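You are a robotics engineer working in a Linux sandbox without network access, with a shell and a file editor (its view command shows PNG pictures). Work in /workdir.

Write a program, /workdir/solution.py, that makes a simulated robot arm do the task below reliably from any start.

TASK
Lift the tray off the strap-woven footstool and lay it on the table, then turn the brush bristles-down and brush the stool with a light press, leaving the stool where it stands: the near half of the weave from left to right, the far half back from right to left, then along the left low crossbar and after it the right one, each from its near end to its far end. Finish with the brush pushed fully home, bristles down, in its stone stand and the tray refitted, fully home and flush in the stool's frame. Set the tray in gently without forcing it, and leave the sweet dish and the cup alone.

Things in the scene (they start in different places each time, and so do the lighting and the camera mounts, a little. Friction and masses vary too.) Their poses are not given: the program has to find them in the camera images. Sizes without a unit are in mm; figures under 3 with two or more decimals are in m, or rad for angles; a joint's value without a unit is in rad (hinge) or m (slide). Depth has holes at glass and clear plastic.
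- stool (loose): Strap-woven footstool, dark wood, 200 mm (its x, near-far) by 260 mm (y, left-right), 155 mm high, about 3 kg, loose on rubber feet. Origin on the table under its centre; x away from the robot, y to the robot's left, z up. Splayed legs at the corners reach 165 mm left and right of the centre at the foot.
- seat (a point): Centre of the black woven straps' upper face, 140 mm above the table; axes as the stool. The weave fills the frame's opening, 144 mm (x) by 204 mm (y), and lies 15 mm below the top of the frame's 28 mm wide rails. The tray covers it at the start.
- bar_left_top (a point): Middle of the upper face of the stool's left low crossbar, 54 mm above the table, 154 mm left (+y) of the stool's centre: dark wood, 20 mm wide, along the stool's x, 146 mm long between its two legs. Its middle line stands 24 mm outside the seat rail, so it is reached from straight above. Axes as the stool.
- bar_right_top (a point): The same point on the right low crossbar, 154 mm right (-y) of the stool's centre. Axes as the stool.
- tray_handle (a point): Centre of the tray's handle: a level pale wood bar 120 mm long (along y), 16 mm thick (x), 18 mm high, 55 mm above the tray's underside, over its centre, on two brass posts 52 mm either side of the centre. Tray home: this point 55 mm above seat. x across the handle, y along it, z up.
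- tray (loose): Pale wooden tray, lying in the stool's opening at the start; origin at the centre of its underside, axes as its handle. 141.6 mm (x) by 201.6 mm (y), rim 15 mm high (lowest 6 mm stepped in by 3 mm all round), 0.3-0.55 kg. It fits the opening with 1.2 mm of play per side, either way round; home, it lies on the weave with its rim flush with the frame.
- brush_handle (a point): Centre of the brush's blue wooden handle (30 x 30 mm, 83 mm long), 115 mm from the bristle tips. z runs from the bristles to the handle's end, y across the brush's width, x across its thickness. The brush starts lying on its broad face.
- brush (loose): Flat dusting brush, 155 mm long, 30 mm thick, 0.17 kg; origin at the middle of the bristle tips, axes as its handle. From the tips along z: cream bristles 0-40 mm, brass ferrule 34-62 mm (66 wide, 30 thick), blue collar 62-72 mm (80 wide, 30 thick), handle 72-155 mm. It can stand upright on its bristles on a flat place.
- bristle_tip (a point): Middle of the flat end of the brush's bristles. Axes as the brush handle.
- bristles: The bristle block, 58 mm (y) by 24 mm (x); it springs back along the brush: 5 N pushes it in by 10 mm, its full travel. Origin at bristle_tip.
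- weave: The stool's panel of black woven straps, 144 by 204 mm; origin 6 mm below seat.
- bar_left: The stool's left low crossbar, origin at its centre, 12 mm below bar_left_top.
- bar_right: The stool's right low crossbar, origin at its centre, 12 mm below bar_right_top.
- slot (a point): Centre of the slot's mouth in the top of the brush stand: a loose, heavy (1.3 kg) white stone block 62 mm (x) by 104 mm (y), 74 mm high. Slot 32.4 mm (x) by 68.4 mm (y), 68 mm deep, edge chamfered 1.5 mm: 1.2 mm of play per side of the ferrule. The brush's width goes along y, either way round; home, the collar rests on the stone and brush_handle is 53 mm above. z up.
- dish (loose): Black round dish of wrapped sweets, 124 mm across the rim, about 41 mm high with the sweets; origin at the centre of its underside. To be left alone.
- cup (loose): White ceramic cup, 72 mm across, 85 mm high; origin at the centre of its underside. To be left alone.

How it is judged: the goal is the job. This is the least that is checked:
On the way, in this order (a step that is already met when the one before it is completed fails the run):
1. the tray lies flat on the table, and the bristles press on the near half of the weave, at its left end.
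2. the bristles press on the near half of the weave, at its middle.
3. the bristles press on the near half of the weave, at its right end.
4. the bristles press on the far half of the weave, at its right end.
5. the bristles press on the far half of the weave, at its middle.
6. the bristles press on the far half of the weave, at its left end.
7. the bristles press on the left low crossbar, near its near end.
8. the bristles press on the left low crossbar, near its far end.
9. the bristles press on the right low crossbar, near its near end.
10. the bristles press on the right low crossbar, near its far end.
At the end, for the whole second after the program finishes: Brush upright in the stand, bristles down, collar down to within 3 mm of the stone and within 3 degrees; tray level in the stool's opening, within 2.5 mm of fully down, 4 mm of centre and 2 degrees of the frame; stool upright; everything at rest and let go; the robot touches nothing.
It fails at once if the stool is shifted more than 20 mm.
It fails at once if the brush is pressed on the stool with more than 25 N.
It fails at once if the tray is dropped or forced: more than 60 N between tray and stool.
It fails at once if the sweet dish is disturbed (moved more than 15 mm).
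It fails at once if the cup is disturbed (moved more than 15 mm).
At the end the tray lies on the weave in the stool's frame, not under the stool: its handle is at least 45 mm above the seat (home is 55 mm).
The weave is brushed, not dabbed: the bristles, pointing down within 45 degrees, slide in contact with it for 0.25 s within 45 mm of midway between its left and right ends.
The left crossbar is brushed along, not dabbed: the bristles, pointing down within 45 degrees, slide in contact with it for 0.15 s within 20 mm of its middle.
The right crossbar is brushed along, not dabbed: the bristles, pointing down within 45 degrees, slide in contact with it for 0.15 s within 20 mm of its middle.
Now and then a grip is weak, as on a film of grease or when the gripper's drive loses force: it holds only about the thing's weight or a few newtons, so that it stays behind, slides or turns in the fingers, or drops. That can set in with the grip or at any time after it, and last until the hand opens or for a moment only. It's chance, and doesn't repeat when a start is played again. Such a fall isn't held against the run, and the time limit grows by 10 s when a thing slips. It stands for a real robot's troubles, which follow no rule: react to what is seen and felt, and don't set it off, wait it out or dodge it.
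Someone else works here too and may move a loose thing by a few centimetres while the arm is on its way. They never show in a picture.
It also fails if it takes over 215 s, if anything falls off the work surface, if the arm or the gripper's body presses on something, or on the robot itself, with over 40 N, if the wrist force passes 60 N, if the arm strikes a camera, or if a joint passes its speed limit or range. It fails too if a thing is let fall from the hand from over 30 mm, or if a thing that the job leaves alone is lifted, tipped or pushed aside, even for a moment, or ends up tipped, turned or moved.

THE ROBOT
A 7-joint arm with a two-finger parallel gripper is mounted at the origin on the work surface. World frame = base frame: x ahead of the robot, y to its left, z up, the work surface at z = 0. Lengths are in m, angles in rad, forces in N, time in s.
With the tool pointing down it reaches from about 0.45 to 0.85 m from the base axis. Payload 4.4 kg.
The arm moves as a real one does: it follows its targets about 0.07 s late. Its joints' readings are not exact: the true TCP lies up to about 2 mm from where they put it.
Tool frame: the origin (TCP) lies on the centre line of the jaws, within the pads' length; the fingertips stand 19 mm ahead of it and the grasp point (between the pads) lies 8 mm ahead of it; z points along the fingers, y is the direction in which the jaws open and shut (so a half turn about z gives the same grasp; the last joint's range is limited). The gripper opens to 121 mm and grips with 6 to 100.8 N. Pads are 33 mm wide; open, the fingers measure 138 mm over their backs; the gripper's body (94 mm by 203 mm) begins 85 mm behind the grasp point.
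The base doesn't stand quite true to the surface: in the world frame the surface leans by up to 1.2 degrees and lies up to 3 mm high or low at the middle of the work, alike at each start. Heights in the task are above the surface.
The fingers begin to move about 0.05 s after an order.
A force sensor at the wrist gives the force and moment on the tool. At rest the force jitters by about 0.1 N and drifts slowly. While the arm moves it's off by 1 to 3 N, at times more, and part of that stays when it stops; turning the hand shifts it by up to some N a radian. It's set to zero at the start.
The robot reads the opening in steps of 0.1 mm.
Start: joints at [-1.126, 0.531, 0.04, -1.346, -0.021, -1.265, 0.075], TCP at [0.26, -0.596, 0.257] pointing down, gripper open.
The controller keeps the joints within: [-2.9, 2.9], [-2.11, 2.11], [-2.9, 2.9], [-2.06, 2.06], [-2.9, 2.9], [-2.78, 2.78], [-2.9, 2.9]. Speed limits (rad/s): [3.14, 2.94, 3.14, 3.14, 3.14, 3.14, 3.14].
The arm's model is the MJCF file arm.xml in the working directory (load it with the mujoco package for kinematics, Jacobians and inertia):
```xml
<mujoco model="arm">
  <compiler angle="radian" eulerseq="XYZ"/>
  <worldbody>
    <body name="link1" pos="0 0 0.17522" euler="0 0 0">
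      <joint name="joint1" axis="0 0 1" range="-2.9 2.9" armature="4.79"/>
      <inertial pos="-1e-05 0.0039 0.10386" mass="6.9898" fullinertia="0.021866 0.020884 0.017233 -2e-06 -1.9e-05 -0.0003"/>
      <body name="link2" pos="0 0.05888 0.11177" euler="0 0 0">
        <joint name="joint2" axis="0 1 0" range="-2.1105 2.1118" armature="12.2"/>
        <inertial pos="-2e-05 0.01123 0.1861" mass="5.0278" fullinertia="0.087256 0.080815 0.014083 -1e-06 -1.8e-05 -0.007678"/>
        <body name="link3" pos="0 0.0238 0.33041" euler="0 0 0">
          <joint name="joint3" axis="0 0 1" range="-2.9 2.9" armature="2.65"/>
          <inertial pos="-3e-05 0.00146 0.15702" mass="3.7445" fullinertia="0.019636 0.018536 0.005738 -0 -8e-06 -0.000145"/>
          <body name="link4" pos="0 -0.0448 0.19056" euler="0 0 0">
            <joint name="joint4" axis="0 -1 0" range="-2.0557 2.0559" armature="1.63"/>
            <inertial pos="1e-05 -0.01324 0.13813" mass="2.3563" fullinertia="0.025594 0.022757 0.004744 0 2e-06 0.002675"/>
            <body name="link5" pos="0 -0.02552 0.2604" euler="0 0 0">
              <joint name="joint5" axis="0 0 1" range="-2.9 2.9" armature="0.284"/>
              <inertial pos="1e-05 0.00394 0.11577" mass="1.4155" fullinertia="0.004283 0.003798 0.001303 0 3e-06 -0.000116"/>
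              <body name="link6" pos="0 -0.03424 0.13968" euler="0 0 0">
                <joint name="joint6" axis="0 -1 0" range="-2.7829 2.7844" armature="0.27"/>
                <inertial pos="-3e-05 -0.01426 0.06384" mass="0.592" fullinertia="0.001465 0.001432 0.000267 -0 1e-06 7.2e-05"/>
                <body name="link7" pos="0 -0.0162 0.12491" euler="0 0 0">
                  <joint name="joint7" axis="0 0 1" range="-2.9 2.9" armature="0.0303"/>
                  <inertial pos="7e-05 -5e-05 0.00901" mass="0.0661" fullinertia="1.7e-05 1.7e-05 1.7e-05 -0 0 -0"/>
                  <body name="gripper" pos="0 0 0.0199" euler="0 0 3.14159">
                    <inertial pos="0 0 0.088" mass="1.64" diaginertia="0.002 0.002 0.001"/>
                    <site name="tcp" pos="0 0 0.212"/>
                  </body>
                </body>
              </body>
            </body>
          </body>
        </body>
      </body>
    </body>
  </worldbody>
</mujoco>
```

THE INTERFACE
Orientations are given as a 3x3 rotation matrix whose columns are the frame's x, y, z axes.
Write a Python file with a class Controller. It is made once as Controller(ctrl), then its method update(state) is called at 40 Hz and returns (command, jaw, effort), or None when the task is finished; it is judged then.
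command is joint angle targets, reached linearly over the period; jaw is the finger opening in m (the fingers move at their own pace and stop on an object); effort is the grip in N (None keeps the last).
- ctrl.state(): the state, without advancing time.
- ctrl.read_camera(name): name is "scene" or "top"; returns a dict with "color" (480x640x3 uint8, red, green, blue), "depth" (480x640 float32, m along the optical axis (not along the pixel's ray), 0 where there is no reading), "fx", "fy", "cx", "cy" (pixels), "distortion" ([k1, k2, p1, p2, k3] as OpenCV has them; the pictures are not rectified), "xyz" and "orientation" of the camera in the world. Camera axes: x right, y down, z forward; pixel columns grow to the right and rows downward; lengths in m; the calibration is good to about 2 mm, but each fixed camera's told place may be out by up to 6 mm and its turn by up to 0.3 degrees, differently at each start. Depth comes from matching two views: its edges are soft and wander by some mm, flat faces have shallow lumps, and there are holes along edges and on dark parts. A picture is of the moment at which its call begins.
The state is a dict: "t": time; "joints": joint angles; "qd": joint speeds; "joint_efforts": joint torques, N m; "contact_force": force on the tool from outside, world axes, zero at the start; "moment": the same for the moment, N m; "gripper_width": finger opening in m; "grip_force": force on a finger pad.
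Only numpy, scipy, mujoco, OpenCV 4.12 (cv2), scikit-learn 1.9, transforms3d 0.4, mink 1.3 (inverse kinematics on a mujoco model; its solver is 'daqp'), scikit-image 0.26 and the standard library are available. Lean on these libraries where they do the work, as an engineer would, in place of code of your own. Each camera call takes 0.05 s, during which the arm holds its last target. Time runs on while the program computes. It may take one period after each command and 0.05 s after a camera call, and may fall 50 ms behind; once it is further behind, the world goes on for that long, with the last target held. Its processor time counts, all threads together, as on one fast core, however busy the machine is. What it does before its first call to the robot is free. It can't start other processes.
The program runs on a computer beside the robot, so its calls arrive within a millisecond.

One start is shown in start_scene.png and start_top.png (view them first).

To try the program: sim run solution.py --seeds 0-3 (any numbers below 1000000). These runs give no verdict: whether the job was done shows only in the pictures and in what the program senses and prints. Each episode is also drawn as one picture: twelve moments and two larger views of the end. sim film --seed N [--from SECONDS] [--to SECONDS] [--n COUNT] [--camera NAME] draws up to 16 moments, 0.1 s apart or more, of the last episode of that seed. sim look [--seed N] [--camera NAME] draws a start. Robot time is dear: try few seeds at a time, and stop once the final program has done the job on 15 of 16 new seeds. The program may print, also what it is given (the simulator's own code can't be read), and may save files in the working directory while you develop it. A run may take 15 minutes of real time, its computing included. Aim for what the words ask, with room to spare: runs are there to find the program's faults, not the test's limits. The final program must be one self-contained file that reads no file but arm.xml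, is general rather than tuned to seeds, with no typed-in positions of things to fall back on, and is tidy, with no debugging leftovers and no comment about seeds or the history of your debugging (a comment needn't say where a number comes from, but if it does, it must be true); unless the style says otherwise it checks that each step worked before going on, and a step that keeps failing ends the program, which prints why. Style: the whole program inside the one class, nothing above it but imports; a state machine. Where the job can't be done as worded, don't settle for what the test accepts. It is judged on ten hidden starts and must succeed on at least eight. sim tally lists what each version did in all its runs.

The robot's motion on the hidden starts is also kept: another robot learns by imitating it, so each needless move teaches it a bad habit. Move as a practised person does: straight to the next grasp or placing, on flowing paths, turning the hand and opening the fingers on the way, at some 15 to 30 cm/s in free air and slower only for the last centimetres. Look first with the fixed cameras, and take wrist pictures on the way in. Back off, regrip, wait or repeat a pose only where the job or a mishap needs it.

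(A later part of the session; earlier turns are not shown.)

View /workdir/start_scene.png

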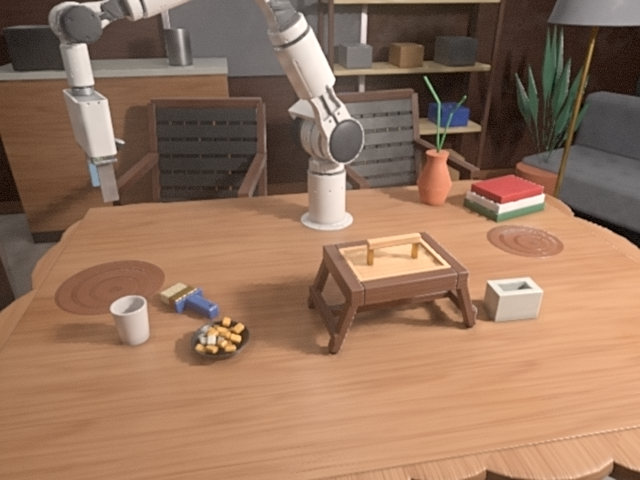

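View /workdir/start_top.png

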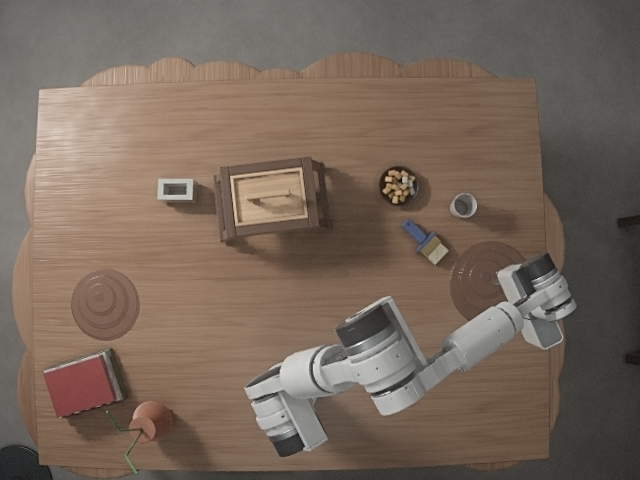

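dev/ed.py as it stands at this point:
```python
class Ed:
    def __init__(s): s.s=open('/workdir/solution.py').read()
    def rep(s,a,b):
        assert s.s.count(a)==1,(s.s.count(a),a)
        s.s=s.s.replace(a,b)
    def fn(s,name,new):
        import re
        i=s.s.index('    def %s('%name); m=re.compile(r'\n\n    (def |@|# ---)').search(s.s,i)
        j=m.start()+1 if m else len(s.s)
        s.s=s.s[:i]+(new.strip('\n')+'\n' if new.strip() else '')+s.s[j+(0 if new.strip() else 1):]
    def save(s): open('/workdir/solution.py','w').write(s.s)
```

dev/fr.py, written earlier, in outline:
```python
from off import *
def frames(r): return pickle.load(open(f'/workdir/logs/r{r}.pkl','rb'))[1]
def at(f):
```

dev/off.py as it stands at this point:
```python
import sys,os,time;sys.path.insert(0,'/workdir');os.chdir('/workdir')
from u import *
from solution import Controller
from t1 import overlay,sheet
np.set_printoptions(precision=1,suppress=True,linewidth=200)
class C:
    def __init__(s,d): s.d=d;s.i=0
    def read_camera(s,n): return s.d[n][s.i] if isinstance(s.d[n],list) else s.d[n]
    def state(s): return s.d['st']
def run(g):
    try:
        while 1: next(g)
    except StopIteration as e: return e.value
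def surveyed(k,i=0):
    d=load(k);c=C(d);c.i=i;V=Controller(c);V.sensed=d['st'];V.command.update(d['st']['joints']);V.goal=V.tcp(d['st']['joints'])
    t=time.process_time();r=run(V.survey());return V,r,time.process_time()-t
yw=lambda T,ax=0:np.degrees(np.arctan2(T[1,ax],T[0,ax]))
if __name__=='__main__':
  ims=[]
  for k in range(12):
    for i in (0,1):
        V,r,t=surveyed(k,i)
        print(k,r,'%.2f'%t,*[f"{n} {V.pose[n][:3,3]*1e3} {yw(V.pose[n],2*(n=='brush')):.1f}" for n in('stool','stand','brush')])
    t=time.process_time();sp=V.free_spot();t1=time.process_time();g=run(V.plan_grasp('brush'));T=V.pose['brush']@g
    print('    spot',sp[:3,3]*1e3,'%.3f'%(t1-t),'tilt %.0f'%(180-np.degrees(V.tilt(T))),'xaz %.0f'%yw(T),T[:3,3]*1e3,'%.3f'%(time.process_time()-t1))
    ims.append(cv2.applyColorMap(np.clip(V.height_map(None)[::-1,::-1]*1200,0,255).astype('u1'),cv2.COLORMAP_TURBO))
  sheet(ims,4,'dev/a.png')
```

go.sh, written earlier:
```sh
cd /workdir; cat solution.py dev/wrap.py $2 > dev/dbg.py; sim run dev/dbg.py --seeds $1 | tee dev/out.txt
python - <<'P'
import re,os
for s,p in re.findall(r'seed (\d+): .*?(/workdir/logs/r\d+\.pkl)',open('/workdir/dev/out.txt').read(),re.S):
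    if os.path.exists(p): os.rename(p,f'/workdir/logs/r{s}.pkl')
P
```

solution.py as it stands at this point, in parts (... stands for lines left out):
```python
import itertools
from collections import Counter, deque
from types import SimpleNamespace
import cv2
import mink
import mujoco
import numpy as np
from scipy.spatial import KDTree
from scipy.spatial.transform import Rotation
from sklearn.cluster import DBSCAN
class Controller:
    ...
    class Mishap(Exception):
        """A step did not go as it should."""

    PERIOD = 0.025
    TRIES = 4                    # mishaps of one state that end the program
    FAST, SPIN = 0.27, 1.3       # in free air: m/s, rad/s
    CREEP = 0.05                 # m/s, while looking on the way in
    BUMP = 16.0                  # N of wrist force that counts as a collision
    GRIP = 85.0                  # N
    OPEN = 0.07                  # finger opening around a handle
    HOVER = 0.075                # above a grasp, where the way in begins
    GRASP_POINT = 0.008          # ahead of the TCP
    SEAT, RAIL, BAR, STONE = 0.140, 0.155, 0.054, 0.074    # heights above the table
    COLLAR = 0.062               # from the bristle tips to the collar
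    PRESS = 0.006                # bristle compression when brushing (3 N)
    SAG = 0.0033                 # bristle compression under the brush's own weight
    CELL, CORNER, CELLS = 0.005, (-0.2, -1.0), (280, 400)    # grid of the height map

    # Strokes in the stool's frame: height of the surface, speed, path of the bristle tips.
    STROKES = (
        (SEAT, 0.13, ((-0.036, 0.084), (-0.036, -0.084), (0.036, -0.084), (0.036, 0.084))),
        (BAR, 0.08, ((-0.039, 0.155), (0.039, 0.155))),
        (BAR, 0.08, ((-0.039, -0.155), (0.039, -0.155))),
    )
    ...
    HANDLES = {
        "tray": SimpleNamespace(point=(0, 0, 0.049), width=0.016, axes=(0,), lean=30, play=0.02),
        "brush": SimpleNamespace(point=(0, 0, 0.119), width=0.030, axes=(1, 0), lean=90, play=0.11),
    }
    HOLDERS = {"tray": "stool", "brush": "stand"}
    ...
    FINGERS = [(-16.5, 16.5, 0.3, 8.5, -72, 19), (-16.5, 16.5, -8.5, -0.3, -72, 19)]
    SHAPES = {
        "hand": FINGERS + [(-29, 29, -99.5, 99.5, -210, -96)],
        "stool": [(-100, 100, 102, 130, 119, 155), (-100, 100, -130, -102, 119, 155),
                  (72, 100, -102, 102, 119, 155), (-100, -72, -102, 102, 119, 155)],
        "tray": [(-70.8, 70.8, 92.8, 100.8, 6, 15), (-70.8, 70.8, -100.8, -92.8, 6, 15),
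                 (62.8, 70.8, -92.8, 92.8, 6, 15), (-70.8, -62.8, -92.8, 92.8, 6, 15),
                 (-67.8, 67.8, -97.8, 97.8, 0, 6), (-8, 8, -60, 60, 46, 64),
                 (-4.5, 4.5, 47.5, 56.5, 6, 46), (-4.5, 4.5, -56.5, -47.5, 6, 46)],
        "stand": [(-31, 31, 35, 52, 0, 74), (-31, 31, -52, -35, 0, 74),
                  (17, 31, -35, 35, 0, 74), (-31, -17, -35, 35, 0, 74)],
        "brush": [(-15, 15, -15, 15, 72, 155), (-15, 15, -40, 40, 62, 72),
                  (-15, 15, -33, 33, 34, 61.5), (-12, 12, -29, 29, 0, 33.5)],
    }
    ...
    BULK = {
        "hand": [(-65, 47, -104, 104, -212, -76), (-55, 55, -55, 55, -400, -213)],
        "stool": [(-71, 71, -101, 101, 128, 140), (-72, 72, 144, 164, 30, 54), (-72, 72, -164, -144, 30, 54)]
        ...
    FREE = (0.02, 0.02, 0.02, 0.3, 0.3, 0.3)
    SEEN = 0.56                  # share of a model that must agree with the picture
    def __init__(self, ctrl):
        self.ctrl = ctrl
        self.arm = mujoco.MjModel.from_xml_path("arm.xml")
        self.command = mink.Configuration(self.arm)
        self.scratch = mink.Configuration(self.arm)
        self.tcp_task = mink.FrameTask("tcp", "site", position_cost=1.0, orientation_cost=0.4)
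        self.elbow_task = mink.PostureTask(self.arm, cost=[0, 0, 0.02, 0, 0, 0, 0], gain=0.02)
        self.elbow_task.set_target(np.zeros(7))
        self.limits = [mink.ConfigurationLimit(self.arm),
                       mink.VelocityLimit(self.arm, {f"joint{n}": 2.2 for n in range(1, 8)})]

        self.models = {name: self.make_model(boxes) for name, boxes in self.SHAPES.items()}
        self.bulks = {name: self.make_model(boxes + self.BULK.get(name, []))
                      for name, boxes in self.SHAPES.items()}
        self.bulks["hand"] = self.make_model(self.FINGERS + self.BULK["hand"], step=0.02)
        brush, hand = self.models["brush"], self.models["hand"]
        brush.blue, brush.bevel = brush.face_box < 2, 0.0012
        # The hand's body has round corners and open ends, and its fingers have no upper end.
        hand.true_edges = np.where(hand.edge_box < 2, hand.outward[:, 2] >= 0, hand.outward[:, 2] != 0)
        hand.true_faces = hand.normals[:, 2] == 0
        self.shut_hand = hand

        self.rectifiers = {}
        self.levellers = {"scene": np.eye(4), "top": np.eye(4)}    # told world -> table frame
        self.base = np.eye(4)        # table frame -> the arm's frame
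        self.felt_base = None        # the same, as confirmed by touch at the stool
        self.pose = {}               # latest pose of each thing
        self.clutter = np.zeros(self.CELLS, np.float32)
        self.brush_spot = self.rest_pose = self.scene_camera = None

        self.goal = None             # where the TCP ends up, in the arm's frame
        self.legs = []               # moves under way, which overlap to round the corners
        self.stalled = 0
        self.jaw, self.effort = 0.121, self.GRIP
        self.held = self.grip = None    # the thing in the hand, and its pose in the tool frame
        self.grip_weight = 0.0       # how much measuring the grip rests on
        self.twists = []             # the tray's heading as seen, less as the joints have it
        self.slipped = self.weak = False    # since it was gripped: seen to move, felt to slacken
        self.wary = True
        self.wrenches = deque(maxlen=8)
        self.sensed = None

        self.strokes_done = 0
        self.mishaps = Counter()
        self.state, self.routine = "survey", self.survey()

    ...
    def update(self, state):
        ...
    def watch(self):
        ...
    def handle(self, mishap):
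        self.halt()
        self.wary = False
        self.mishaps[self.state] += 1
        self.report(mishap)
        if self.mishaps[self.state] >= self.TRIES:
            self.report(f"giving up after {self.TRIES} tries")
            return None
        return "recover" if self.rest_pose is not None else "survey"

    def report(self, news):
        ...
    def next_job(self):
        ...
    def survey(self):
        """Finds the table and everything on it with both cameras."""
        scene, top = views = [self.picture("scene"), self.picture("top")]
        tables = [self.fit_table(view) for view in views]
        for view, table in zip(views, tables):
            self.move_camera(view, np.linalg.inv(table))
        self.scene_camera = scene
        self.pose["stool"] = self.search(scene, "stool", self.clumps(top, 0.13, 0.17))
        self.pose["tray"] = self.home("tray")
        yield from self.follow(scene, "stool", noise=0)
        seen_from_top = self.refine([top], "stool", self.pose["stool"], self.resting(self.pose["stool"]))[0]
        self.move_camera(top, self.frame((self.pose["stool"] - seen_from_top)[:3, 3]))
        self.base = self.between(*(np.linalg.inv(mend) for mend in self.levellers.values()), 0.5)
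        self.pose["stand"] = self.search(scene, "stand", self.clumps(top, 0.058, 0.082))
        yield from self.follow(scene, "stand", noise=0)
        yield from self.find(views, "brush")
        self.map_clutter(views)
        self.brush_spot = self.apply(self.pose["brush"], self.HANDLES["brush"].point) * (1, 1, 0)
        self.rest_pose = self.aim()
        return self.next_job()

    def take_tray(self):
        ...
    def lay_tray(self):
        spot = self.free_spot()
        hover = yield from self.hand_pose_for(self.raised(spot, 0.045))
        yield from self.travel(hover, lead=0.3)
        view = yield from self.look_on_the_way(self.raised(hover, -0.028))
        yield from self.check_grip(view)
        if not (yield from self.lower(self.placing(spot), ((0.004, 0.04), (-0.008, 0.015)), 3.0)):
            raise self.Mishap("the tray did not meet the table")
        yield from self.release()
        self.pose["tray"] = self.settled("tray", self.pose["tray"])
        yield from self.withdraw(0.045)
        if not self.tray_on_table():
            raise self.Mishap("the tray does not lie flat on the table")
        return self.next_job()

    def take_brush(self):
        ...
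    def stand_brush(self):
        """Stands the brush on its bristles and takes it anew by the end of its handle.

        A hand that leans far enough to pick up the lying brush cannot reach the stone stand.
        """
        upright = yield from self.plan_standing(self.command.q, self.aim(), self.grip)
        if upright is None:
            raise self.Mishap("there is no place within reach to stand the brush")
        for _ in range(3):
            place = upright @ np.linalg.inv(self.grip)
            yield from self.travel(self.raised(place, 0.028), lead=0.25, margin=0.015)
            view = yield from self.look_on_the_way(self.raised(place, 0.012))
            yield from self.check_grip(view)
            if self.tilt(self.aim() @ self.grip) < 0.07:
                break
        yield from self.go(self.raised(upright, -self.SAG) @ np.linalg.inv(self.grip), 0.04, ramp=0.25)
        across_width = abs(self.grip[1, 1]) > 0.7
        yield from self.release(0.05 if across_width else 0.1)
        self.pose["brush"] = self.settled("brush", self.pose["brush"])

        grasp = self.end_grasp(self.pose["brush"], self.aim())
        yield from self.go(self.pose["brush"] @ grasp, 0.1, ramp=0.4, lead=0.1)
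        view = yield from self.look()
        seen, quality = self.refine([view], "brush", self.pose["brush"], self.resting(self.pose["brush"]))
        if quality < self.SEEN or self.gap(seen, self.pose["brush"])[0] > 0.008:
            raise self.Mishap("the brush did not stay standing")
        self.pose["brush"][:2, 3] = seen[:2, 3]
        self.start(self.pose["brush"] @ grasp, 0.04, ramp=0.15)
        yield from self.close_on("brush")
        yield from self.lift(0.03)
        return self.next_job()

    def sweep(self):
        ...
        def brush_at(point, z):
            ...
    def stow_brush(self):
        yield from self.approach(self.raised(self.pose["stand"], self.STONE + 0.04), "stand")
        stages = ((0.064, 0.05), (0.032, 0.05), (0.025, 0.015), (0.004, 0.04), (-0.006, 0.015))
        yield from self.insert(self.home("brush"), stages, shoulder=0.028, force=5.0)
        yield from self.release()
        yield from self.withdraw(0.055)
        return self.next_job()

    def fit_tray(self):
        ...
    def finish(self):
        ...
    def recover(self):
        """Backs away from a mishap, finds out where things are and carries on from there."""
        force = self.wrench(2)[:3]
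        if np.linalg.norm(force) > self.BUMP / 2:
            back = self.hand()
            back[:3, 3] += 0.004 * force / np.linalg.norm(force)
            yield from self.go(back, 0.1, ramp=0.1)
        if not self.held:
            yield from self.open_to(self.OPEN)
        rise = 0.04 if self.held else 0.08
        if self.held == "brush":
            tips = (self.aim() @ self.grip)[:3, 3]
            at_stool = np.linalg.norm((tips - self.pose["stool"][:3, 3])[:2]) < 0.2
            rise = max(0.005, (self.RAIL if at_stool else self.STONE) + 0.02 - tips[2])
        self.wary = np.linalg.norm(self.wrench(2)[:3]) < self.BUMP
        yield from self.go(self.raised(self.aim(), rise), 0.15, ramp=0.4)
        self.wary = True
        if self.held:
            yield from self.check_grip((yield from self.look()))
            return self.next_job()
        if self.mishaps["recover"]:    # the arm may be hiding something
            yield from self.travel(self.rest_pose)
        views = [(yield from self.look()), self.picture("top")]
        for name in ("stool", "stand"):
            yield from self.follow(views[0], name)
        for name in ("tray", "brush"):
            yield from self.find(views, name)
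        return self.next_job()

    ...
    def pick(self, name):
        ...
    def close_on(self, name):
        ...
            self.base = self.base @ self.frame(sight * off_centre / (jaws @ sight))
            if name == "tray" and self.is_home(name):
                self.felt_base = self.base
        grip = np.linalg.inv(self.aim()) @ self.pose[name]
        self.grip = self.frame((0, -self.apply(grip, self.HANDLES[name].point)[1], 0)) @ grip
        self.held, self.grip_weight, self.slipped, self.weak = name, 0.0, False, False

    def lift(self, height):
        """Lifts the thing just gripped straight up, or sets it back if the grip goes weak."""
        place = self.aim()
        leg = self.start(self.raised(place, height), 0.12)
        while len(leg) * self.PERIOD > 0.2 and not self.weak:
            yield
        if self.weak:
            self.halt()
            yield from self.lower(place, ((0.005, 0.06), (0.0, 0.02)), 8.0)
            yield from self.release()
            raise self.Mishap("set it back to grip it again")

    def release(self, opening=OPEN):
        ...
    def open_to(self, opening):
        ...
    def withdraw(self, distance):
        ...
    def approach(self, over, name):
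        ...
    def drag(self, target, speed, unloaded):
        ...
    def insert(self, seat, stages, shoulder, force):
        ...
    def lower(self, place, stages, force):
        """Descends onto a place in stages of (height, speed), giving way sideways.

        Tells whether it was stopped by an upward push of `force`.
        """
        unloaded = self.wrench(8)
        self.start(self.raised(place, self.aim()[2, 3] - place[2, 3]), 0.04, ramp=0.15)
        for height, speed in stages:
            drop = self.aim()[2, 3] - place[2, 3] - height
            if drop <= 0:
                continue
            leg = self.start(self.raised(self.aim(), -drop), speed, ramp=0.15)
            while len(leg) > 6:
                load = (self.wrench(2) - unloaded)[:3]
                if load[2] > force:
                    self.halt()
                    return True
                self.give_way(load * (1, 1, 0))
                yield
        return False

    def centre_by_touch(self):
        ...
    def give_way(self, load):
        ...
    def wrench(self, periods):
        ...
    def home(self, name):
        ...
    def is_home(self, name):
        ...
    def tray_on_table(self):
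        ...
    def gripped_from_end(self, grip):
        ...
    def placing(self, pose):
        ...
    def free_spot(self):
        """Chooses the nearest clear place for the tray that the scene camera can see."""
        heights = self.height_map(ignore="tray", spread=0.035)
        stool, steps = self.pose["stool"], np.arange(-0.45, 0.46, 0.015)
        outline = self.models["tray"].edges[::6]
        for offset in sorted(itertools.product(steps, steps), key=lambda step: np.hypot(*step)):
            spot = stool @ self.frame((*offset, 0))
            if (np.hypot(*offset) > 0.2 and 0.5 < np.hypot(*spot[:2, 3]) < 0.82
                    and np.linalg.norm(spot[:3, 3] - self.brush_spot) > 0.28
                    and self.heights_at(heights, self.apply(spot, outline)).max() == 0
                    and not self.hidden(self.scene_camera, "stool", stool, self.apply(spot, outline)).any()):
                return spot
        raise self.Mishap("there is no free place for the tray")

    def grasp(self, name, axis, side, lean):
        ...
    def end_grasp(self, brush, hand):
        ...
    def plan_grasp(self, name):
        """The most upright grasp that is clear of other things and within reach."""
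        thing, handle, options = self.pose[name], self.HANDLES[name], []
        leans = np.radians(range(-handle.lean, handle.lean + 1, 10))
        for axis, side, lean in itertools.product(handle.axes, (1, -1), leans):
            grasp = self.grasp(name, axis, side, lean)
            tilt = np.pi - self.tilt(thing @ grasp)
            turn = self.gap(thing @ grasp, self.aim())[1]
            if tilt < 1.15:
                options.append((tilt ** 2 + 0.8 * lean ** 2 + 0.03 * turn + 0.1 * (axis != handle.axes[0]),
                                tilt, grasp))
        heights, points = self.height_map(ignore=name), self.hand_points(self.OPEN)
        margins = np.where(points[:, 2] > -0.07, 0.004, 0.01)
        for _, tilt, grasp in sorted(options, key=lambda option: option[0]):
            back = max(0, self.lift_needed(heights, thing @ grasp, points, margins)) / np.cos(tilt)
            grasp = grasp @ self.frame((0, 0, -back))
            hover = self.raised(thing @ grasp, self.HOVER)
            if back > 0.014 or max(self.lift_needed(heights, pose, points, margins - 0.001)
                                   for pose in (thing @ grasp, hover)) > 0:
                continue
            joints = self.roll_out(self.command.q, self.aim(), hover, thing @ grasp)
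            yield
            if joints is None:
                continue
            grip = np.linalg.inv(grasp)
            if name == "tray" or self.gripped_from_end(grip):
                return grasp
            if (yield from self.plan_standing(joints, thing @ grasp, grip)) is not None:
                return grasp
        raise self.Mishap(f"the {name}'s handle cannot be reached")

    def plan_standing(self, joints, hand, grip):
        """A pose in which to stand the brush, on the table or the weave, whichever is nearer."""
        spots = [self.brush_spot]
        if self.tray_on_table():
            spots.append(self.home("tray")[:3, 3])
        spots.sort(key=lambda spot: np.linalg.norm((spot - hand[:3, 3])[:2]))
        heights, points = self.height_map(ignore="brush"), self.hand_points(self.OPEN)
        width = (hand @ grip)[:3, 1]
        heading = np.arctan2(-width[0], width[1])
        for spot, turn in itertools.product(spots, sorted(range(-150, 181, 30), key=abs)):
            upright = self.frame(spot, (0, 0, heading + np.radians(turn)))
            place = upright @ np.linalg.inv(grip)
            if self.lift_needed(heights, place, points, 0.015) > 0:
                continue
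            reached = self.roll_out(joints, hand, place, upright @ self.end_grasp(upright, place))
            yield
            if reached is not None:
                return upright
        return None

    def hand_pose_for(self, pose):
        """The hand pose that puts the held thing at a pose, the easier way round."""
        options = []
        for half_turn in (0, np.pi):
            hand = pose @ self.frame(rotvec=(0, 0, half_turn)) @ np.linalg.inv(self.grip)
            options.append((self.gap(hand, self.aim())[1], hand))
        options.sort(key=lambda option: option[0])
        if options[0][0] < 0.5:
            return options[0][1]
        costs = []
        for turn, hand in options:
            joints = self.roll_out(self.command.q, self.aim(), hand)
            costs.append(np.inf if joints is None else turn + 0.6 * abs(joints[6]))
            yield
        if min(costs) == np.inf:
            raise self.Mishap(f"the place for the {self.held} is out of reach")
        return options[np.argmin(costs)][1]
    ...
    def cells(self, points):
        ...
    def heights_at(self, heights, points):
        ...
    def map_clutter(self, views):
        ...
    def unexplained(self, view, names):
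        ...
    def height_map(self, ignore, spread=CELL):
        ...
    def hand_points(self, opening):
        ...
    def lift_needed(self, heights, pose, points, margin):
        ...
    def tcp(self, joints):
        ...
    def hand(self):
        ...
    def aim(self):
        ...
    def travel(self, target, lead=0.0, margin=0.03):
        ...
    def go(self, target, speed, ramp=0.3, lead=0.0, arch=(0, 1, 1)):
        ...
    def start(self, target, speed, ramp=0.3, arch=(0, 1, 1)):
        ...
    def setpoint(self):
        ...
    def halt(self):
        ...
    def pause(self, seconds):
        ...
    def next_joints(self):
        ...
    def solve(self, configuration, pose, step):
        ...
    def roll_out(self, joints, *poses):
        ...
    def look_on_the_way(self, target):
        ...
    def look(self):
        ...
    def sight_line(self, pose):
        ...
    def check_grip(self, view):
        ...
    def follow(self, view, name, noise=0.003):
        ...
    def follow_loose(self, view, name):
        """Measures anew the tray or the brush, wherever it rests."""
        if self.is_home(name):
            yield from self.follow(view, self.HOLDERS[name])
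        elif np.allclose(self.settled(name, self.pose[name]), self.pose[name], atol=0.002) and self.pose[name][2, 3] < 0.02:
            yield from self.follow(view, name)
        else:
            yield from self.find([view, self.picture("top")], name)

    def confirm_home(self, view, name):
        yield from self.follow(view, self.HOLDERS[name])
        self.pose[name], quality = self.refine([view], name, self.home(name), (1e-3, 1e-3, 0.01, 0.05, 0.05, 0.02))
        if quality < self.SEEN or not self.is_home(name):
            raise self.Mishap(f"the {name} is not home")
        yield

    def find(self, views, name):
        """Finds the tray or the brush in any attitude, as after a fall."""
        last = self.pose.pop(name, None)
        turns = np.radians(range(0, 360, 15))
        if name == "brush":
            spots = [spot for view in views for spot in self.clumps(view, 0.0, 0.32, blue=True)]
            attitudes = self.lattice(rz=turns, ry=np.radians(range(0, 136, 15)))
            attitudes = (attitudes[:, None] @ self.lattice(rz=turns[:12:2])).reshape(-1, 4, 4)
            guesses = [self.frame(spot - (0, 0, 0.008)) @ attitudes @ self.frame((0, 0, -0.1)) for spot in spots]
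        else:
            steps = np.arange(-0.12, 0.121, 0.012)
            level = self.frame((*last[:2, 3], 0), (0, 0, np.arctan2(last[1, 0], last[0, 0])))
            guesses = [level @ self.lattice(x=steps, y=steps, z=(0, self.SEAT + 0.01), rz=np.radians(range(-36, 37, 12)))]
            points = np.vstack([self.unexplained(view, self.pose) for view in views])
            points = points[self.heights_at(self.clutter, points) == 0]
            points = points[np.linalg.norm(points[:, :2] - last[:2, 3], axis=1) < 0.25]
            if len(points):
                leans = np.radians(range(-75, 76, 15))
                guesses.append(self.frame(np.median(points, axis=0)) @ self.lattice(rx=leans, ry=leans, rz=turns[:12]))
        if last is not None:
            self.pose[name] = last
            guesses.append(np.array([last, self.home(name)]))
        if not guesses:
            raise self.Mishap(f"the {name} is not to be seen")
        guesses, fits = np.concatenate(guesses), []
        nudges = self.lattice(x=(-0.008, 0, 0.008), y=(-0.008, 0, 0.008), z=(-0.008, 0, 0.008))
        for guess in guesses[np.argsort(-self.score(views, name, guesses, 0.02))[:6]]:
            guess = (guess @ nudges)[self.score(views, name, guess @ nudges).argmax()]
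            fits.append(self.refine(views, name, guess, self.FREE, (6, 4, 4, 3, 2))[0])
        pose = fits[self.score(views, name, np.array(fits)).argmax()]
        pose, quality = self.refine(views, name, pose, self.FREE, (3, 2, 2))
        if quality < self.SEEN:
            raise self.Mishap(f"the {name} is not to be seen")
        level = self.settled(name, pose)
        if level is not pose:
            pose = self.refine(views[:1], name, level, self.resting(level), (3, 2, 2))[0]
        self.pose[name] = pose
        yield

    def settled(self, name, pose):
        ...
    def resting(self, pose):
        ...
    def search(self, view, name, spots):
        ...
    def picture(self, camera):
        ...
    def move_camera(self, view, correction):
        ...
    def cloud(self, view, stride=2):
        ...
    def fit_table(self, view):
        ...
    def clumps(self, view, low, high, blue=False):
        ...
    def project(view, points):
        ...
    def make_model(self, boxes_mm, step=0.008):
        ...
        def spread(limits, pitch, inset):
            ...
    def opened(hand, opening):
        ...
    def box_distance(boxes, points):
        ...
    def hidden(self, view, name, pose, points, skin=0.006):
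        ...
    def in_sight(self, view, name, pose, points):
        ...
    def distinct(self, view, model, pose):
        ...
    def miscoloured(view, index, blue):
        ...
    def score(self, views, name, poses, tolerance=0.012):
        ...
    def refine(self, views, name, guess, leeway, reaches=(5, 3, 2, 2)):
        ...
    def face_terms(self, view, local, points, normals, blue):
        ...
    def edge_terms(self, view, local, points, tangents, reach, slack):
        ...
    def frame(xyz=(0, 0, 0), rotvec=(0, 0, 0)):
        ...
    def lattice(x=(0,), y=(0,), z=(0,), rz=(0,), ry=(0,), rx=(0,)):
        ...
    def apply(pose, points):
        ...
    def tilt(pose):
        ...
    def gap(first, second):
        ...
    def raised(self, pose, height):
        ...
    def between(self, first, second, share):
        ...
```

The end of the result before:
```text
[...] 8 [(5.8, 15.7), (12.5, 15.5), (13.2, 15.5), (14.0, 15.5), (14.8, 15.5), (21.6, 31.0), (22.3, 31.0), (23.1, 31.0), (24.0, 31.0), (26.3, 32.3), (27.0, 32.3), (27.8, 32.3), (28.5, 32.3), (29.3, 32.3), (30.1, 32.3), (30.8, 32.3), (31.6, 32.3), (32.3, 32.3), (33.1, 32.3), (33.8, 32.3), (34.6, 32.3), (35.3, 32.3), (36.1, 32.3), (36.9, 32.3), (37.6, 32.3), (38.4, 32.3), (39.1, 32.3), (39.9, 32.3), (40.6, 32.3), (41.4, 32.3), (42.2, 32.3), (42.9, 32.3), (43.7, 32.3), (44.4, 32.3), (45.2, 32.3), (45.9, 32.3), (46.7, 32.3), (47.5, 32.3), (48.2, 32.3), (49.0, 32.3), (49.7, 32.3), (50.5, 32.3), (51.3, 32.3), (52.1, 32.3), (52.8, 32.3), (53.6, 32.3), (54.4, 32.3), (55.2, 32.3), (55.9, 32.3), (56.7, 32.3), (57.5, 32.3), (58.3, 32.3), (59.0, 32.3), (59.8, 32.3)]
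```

```bash
cd /workdir/dev; python - <<'E'
from ed import Ed
e=Ed()
e.rep('''        level = self.settled(name, pose)
        if level is not pose:
            pose = self.refine(views[:1], name, level, self.resting(level), (3, 2, 2))[0]
        self.pose[name] = pose
''','''        flat = self.flattened(name, pose)
        if self.gap(flat, pose)[0] < 0.025:
            flat, flat_quality = self.refine(views, name, flat, self.resting(flat), (5, 4, 3, 2, 2))
            if flat_quality > quality - 0.06:
                pose = flat
        self.pose[name] = pose
''')
e.fn('settled','''
    def flattened(self, name, pose):
        """The nearest pose in which a thing rests squarely on the table or on the weave."""
        axis = np.argmax(abs(pose[2, :3]))
        up = pose[:3, axis] * np.sign(pose[2, axis])
        centre = self.frame(self.apply(pose, self.models[name].boxes.mean((0, 2))))
        turn = Rotation.align_vectors((0, 0, 1), up)[0].as_rotvec()
        flat = centre @ self.frame(rotvec=turn) @ np.linalg.inv(centre) @ pose
        bottom = self.apply(flat, self.models[name].edges)[:, 2].min()
        floor = self.SEAT if bottom > self.SEAT / 2 else 0.0
        return self.raised(flat, floor - bottom - (self.SAG if name == "brush" and axis == 2 else 0))
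''')
e.rep('''        self.pose["tray"] = self.settled("tray", self.pose["tray"])
        yield from self.withdraw(0.045)
        if not self.tray_on_table():
            raise self.Mishap("the tray does not lie flat on the table")
''','''        self.pose["tray"] = self.flattened("tray", self.pose["tray"])
        yield from self.withdraw(0.045)
''')
e.rep('''self.settled("brush", self.pose["brush"])''','''self.flattened("brush", self.pose["brush"])''')
e.rep('''elif np.allclose(self.settled(name, self.pose[name]), self.pose[name], atol=0.002) and self.pose[name][2, 3] < 0.02:
            yield from self.follow(view, name)
''','''elif (np.allclose(self.flattened(name, self.pose[name]), self.pose[name], atol=0.002)
              and self.in_sight(view, name, self.pose[name], self.models[name].edges).mean() > 0.2):
            yield from self.follow(view, name)
''')
e.rep('''        if self.mishaps["recover"]:    # the arm may be hiding something
            yield from self.travel(self.rest_pose)
        views = [(yield from self.look()), self.picture("top")]
        for name in ("stool", "stand"):
            yield from self.follow(views[0], name)
        for name in ("tray", "brush"):
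            yield from self.find(views, name)
        return self.next_job()
''','''        try:
            yield from self.take_stock()
        except self.Mishap:    # the arm may be hiding something
            yield from self.travel(self.rest_pose)
            yield from self.take_stock()
        return self.next_job()
''')
e.rep('''    def confirm_home(''','''    def take_stock(self):
        views = [(yield from self.look()), self.picture("top")]
        for name, holder in self.HOLDERS.items():
            yield from self.follow(views[0], holder)
            yield from self.find(views, name)

    def confirm_home(''')
e.rep('''    def lift(self, height):
        """Lifts the thing just gripped straight up, or sets it back if the grip goes weak."""
''','''    def square_up(self):
        """Grips the standing brush again if it has locked askew, which holds the fingers apart."""
        width = self.HANDLES["brush"].width
        skew = (self.sensed["gripper_width"] - width + 0.0002) / width
        for turn in (skew, -2 * skew):
            if self.sensed["gripper_width"] < width + 0.0004:
                return
            yield from self.release(0.055)
            yield from self.go(self.aim() @ self.frame(rotvec=(0, 0, turn)), 0.05, ramp=0.15)
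            self.pose["brush"] = self.aim() @ self.grip
            yield from self.close_on("brush")

    def lift(self, height):
        """Lifts the thing just gripped straight up, or sets it back if the grip goes weak."""
        if self.held == "brush" and self.gripped_from_end(self.grip):
            yield from self.square_up()
''')
e.rep("stages = ((0.064, 0.05), (0.032, 0.05), (0.025, 0.015), (0.004, 0.04), (-0.006, 0.015))","stages = ((0.032, 0.05), (0.022, 0.018), (0.005, 0.035), (-0.006, 0.015))")
e.rep('''                if load[2] > force:
                    self.halt()
''','''                if load[2] > force:
                    self.halt()
                    self.goal[2, 3] = self.tcp(self.sensed["joints"])[2, 3]
''')
e.rep("BUMP = 16.0 ","BUMP = 18.0 ")
e.fn('plan_standing','''
    def plan_standing(self, joints, hand, grip):
        """A pose in which to stand the brush and take it anew, as near and as little turned as may be."""
        heights, points = self.height_map(ignore="brush"), self.hand_points(self.OPEN)
        width = (hand @ grip)[:3, 1]
        heading = np.arctan2(-width[0], width[1])
        for spot in self.standing_spots(self.apply(hand @ grip, self.HANDLES["brush"].point)):
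            for turn in sorted(range(-150, 181, 30), key=abs):
                upright = self.frame(spot, (0, 0, heading + np.radians(turn)))
                place = upright @ np.linalg.inv(grip)
                wrist = self.apply(self.base @ place, (0, 0, -self.WRIST))
                if (0.5 < np.linalg.norm(wrist - self.SHOULDER) < 0.9
                        and self.lift_needed(heights, place, points, 0.015) <= 0):
                    regrip = upright @ self.end_grasp(upright, place)
                    if self.roll_out(joints, hand, place, regrip) is not None:
                        return upright
                    yield
        return None

    def standing_spots(self, near):
        """A few flat places with room around them, in the scene camera's view, nearest first."""
        steps = np.arange(-0.3, 0.31, 0.05)
        spots = self.lattice(x=steps + near[0], y=steps + near[1])[:, :3, 3]
        reach = np.hypot(*spots[:, :2].T)
        spots = spots[(reach > 0.5) & (reach < 0.8) & (spots[:, 0] > 0.25)]
        spots = spots[self.heights_at(self.height_map(ignore="brush", spread=0.045), spots) == 0]
        for name in ("stool", "stand"):
            spots = spots[~self.hidden(self.scene_camera, name, self.pose[name], spots + (0, 0, 0.05))]
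        spots = sorted(spots, key=lambda spot: np.linalg.norm(spot - near))
        spots = spots[:1] + spots[4:13:8] + [self.home("tray")[:3, 3]] * bool(self.tray_on_table())
        return sorted(spots, key=lambda spot: np.linalg.norm((spot - near)[:2]))
''')
e.rep('''    SEAT, RAIL''','''    WRIST, SHOULDER = 0.357, (0, 0, 0.287)    # behind the TCP; in the arm's frame
    SEAT, RAIL''')
e.rep('''        self.brush_spot = self.apply(self.pose["brush"], self.HANDLES["brush"].point) * (1, 1, 0)
''','')
e.rep("self.brush_spot = self.rest_pose","self.rest_pose")
e.rep("np.linalg.norm(spot[:3, 3] - self.brush_spot) > 0.28",'self.gap(spot, self.pose["brush"])[0] > 0.3')
e.save()
E
cat > o14.py <<'E'
from fr import *
from collections import Counter
rng=np.random.default_rng(0)
f=[f for f in frames(7) if f['n']=='scene' and f['state']=='sweep'][0]
V=at(f);V.held=None;V.pose.pop('hand');res=Counter();H=V.height_map('brush',.005)
n=0;ts=[]
im=cv2.applyColorMap(np.clip(H*1200,0,255).astype('u1'),cv2.COLORMAP_TURBO);im=cv2.resize(im,None,fx=4,fy=4,interpolation=0)
while n<120:
    x,y,a=rng.uniform(.35,.8),rng.uniform(-.48,.45),rng.uniform(0,6.28);z=0
    if n%5==0: x,y=V.pose['stool'][:2,3]+rng.uniform(-.03,.03,2);z=.145
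    B=V.frame((x,y,z+.015),(0,0,a))@V.frame(rotvec=(0,np.pi/2,0))@V.frame((0,0,-.08))
    if z==0 and V.heights_at(H,V.apply(B,V.models['brush'].edges)).max()>0: continue
    n+=1;V.pose['brush']=B;t=time.process_time();k=0;g=V.plan_grasp('brush')
    try:
        while 1: next(g);k+=1
    except StopIteration as e: ok=1;res['tilt%d'%round(180-np.degrees(V.tilt(B@e.value)),-1)]+=1
    except V.Mishap: ok=0;res['fail, rollouts' if k else 'fail, no clearance']+=1
    ts.append(max(k*.025,time.process_time()-t))
    p=[tuple(((V.apply(B,(0,0,s))[:2]-V.CORNER)/V.CELL*4).astype(int)[::-1].tolist()) for s in(.07,.15)]
    cv2.arrowedLine(im,*p,(0,255,0) if ok else (0,0,255) if k else (255,255,255),2)
print(res,np.percentile(ts,[50,90,100]));cv2.imwrite('dev/a.png',im[350:950,350:1250][::-1,::-1])
E
python o14.py
```

View /workdir/dev/a.png

```text
Counter({'tilt40': 29, 'tilt10': 23, 'fail, no clearance': 21, 'fail, rollouts': 19, 'tilt30': 10, 'tilt20': 9, 'tilt0': 8, 'tilt50': 1}) [0.  0.3 0.6]
```

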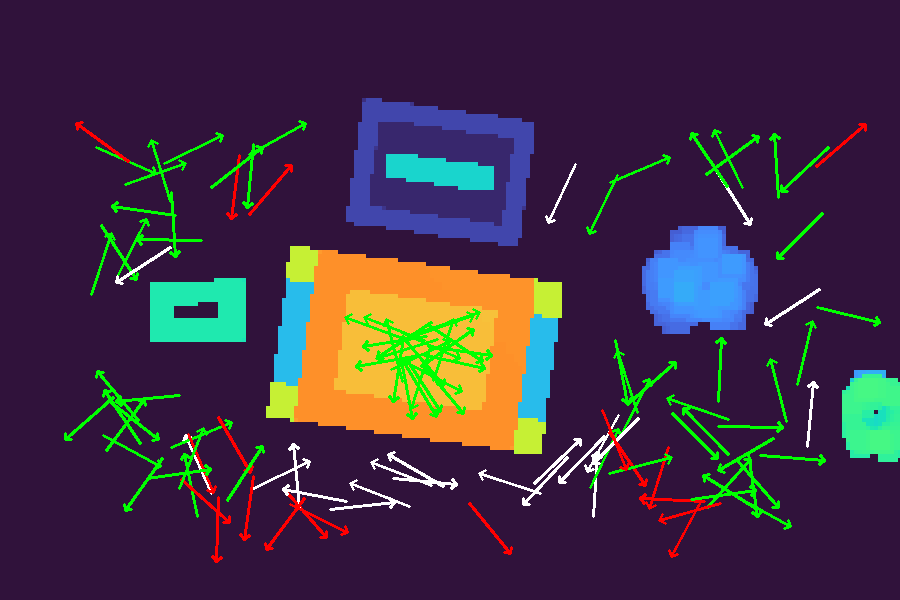

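```bash
cd /workdir/dev; sed -i 's/OPEN = 0.07 /OPEN = 0.06 /' ../solution.py; python off.py | grep spot; bash go.sh 6-8 dev/inj.py
```

```text
    spot [769.3 -78.   -0. ] 0.074 tilt 30 xaz -151 [ 466.2 -363.6   28.7] 0.077
    spot [767.3  95.5  -0. ] 0.078 tilt 40 xaz 43 [ 456.1 -383.3   29.2] 0.080
    spot [787.8   2.4  -0. ] 0.080 tilt 40 xaz 34 [ 437.1 -349.9   29.2] 0.078
    spot [751.  -63.5  -0. ] 0.074 tilt 40 xaz 33 [ 447.8 -365.4   29.2] 0.081
    spot [751.6 -17.5  -0. ] 0.074 tilt 40 xaz 44 [ 465.9 -379.8   29.2] 0.078
    spot [785.3 -45.4  -0. ] 0.080 tilt 40 xaz 42 [ 470.1 -358.2   29.2] 0.080
    spot [765.9 -31.1   0. ] 0.078 tilt 20 xaz -127 [ 437.7 -371.9   34.8] 0.073
    spot [772.5  11.4  -0. ] 0.075 tilt 40 xaz -142 [ 475.8 -368.1   29.2] 0.073
    spot [762.3  80.5  -0. ] 0.084 tilt 40 xaz -144 [ 438.4 -375.    29.2] 0.074
    spot [784.1  12.1  -0. ] 0.078 tilt 40 xaz -149 [ 434.1 -383.3   29.2] 0.073
    spot [743.7 -57.6  -0. ] 0.079 tilt 40 xaz 43 [ 475.2 -358.2   29.2] 0.074
    spot [796.4 -64.5  -0. ] 0.078 tilt 30 xaz -141 [ 457.  -338.6   28.7] 0.073
seed 6: ran (69.2 s, 2.9 s of it while the program computed)
  peaks (forces smoothed over 0.04 s; joint_speed as a share of its limit): {'wrist_N': 11.93, 'joint_speed': 0.52}
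  printed:
    /workdir/logs/r13922556.pkl
    [['stand_brush', 0, 0.9, 'drop']]
    14.8 s, stand_brush: the grip on the brush has gone weak
    injected drop 14.9583
    15.1 s, stand_brush: the brush slipped out of the fingers
    25.5 s, stand_brush: the grip on the brush has gone weak
    26.1 s, stand_brush: set it back to grip it again
    56.1 s, take_brush: the grip on the brush has gone weak
    56.5 s, take_brush: set it back to grip it again
    67.8 s, finish: the job is done
seed 7: stopped at 104.34 s: the program stopped with an error, or used up its computing time (104.34 s, 9.82 s of it while the program computed)
  peaks (forces smoothed over 0.04 s; joint_speed as a share of its limit): {'wrist_N': 9.83, 'joint_speed': 0.48}
  printed:
    Traceback (most recent call last):
      File "/workdir/dev/dbg.py", line 1309, in update
        r=super().update(st)
      File "/workdir/dev/dbg.py", line 1299, in update
        if r is None: s.dump()
                      ~~~~~~^^
      File "/workdir/dev/dbg.py", line 1302, in dump
        def dump(s): pickle.dump((s.log, s.frames, s.notes), open(s.path, 'wb'))
                     ~~~~~~~~~~~^^^^^^^^^^^^^^^^^^^^^^^^^^^^^^^^^^^^^^^^^^^^^^^^
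    OSError: [Errno 27] File too large
    /workdir/logs/r23295740.pkl
    [['lay_tray', 0, 0.2, 'drop'], ['fit_tray', 3, 0.5, 'drop']]
    6.5 s, lay_tray: the grip on the tray has gone weak
    injected drop 6.6167
    6.7 s, lay_tray: the tray slipped out of the fingers
    34.3 s, sweep: the brush has moved in the fingers
    34.4 s, sweep: the brush needs a fresh grip
    38.6 s, stand_brush: the grip on the brush has gone weak
    38.9 s, stand_brush: set it back to grip it again
    47.8 s, sweep: the grip on the brush has gone weak
    73.5 s, fit_tray: the grip on the tray has gone weak
    injected drop 73.6667
    73.8 s, fit_tray: the tray slipped out of the fingers
    80.1 s, recover: the brush is not to be seen
    84.0 s, take_tray: the tray's handle cannot be reached
    87.7 s, recover: the brush is not to be seen
    90.9 s, recover: the brush is not to be seen
    97.2 s, take_brush: the brush is not to be seen
    104.3 s, recover: the brush is not to be seen
    104.3 s, recover: giving up after 4 tries
seed 8: stopped at 78.61 s: the program stopped with an error, or used up its computing time (78.61 s, 10.46 s of it while the program computed)
  peaks (forces smoothed over 0.04 s; joint_speed as a share of its limit): {'wrist_N': 6.06, 'joint_speed': 0.53}; upsets: ['brush was moved 16 mm at 18.3 s']
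  printed:
    Traceback (most recent call last):
      File "/workdir/dev/dbg.py", line 1309, in update
        r=super().update(st)
      File "/workdir/dev/dbg.py", line 1299, in update
        if r is None: s.dump()
                      ~~~~~~^^
      File "/workdir/dev/dbg.py", line 1302, in dump
        def dump(s): pickle.dump((s.log, s.frames, s.notes), open(s.path, 'wb'))
                     ~~~~~~~~~~~^^^^^^^^^^^^^^^^^^^^^^^^^^^^^^^^^^^^^^^^^^^^^^^^
    OSError: [Errno 27] File too large
    /workdir/logs/r9123008.pkl
    [['lay_tray', 0, 0.2, 'drop'], ['fit_tray', 3, 0.5, 'drop']]
    6.3 s, lay_tray: the grip on the tray has gone weak
    injected drop 6.5
    6.6 s, lay_tray: the tray slipped out of the fingers
    53.3 s, fit_tray: the grip on the tray has gone weak
    injected drop 53.4167
    53.5 s, fit_tray: the tray slipped out of the fingers
    60.5 s, take_tray: the tray's handle cannot be reached
    64.3 s, recover: the brush is not to be seen
    68.5 s, take_tray: the tray's handle cannot be reached
    70.6 s, take_tray: the tray's handle cannot be reached
    74.5 s, recover: the brush is not to be seen
    78.6 s, take_tray: the tray's handle cannot be reached
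    78.6 s, take_tray: giving up after 4 tries
seed 6 drawn, picture: /workdir/pics/film_26_6.png
seed 7 drawn, picture: /workdir/pics/film_26_7.png
seed 8 drawn, picture: /workdir/pics/film_26_8.png
3 run
```

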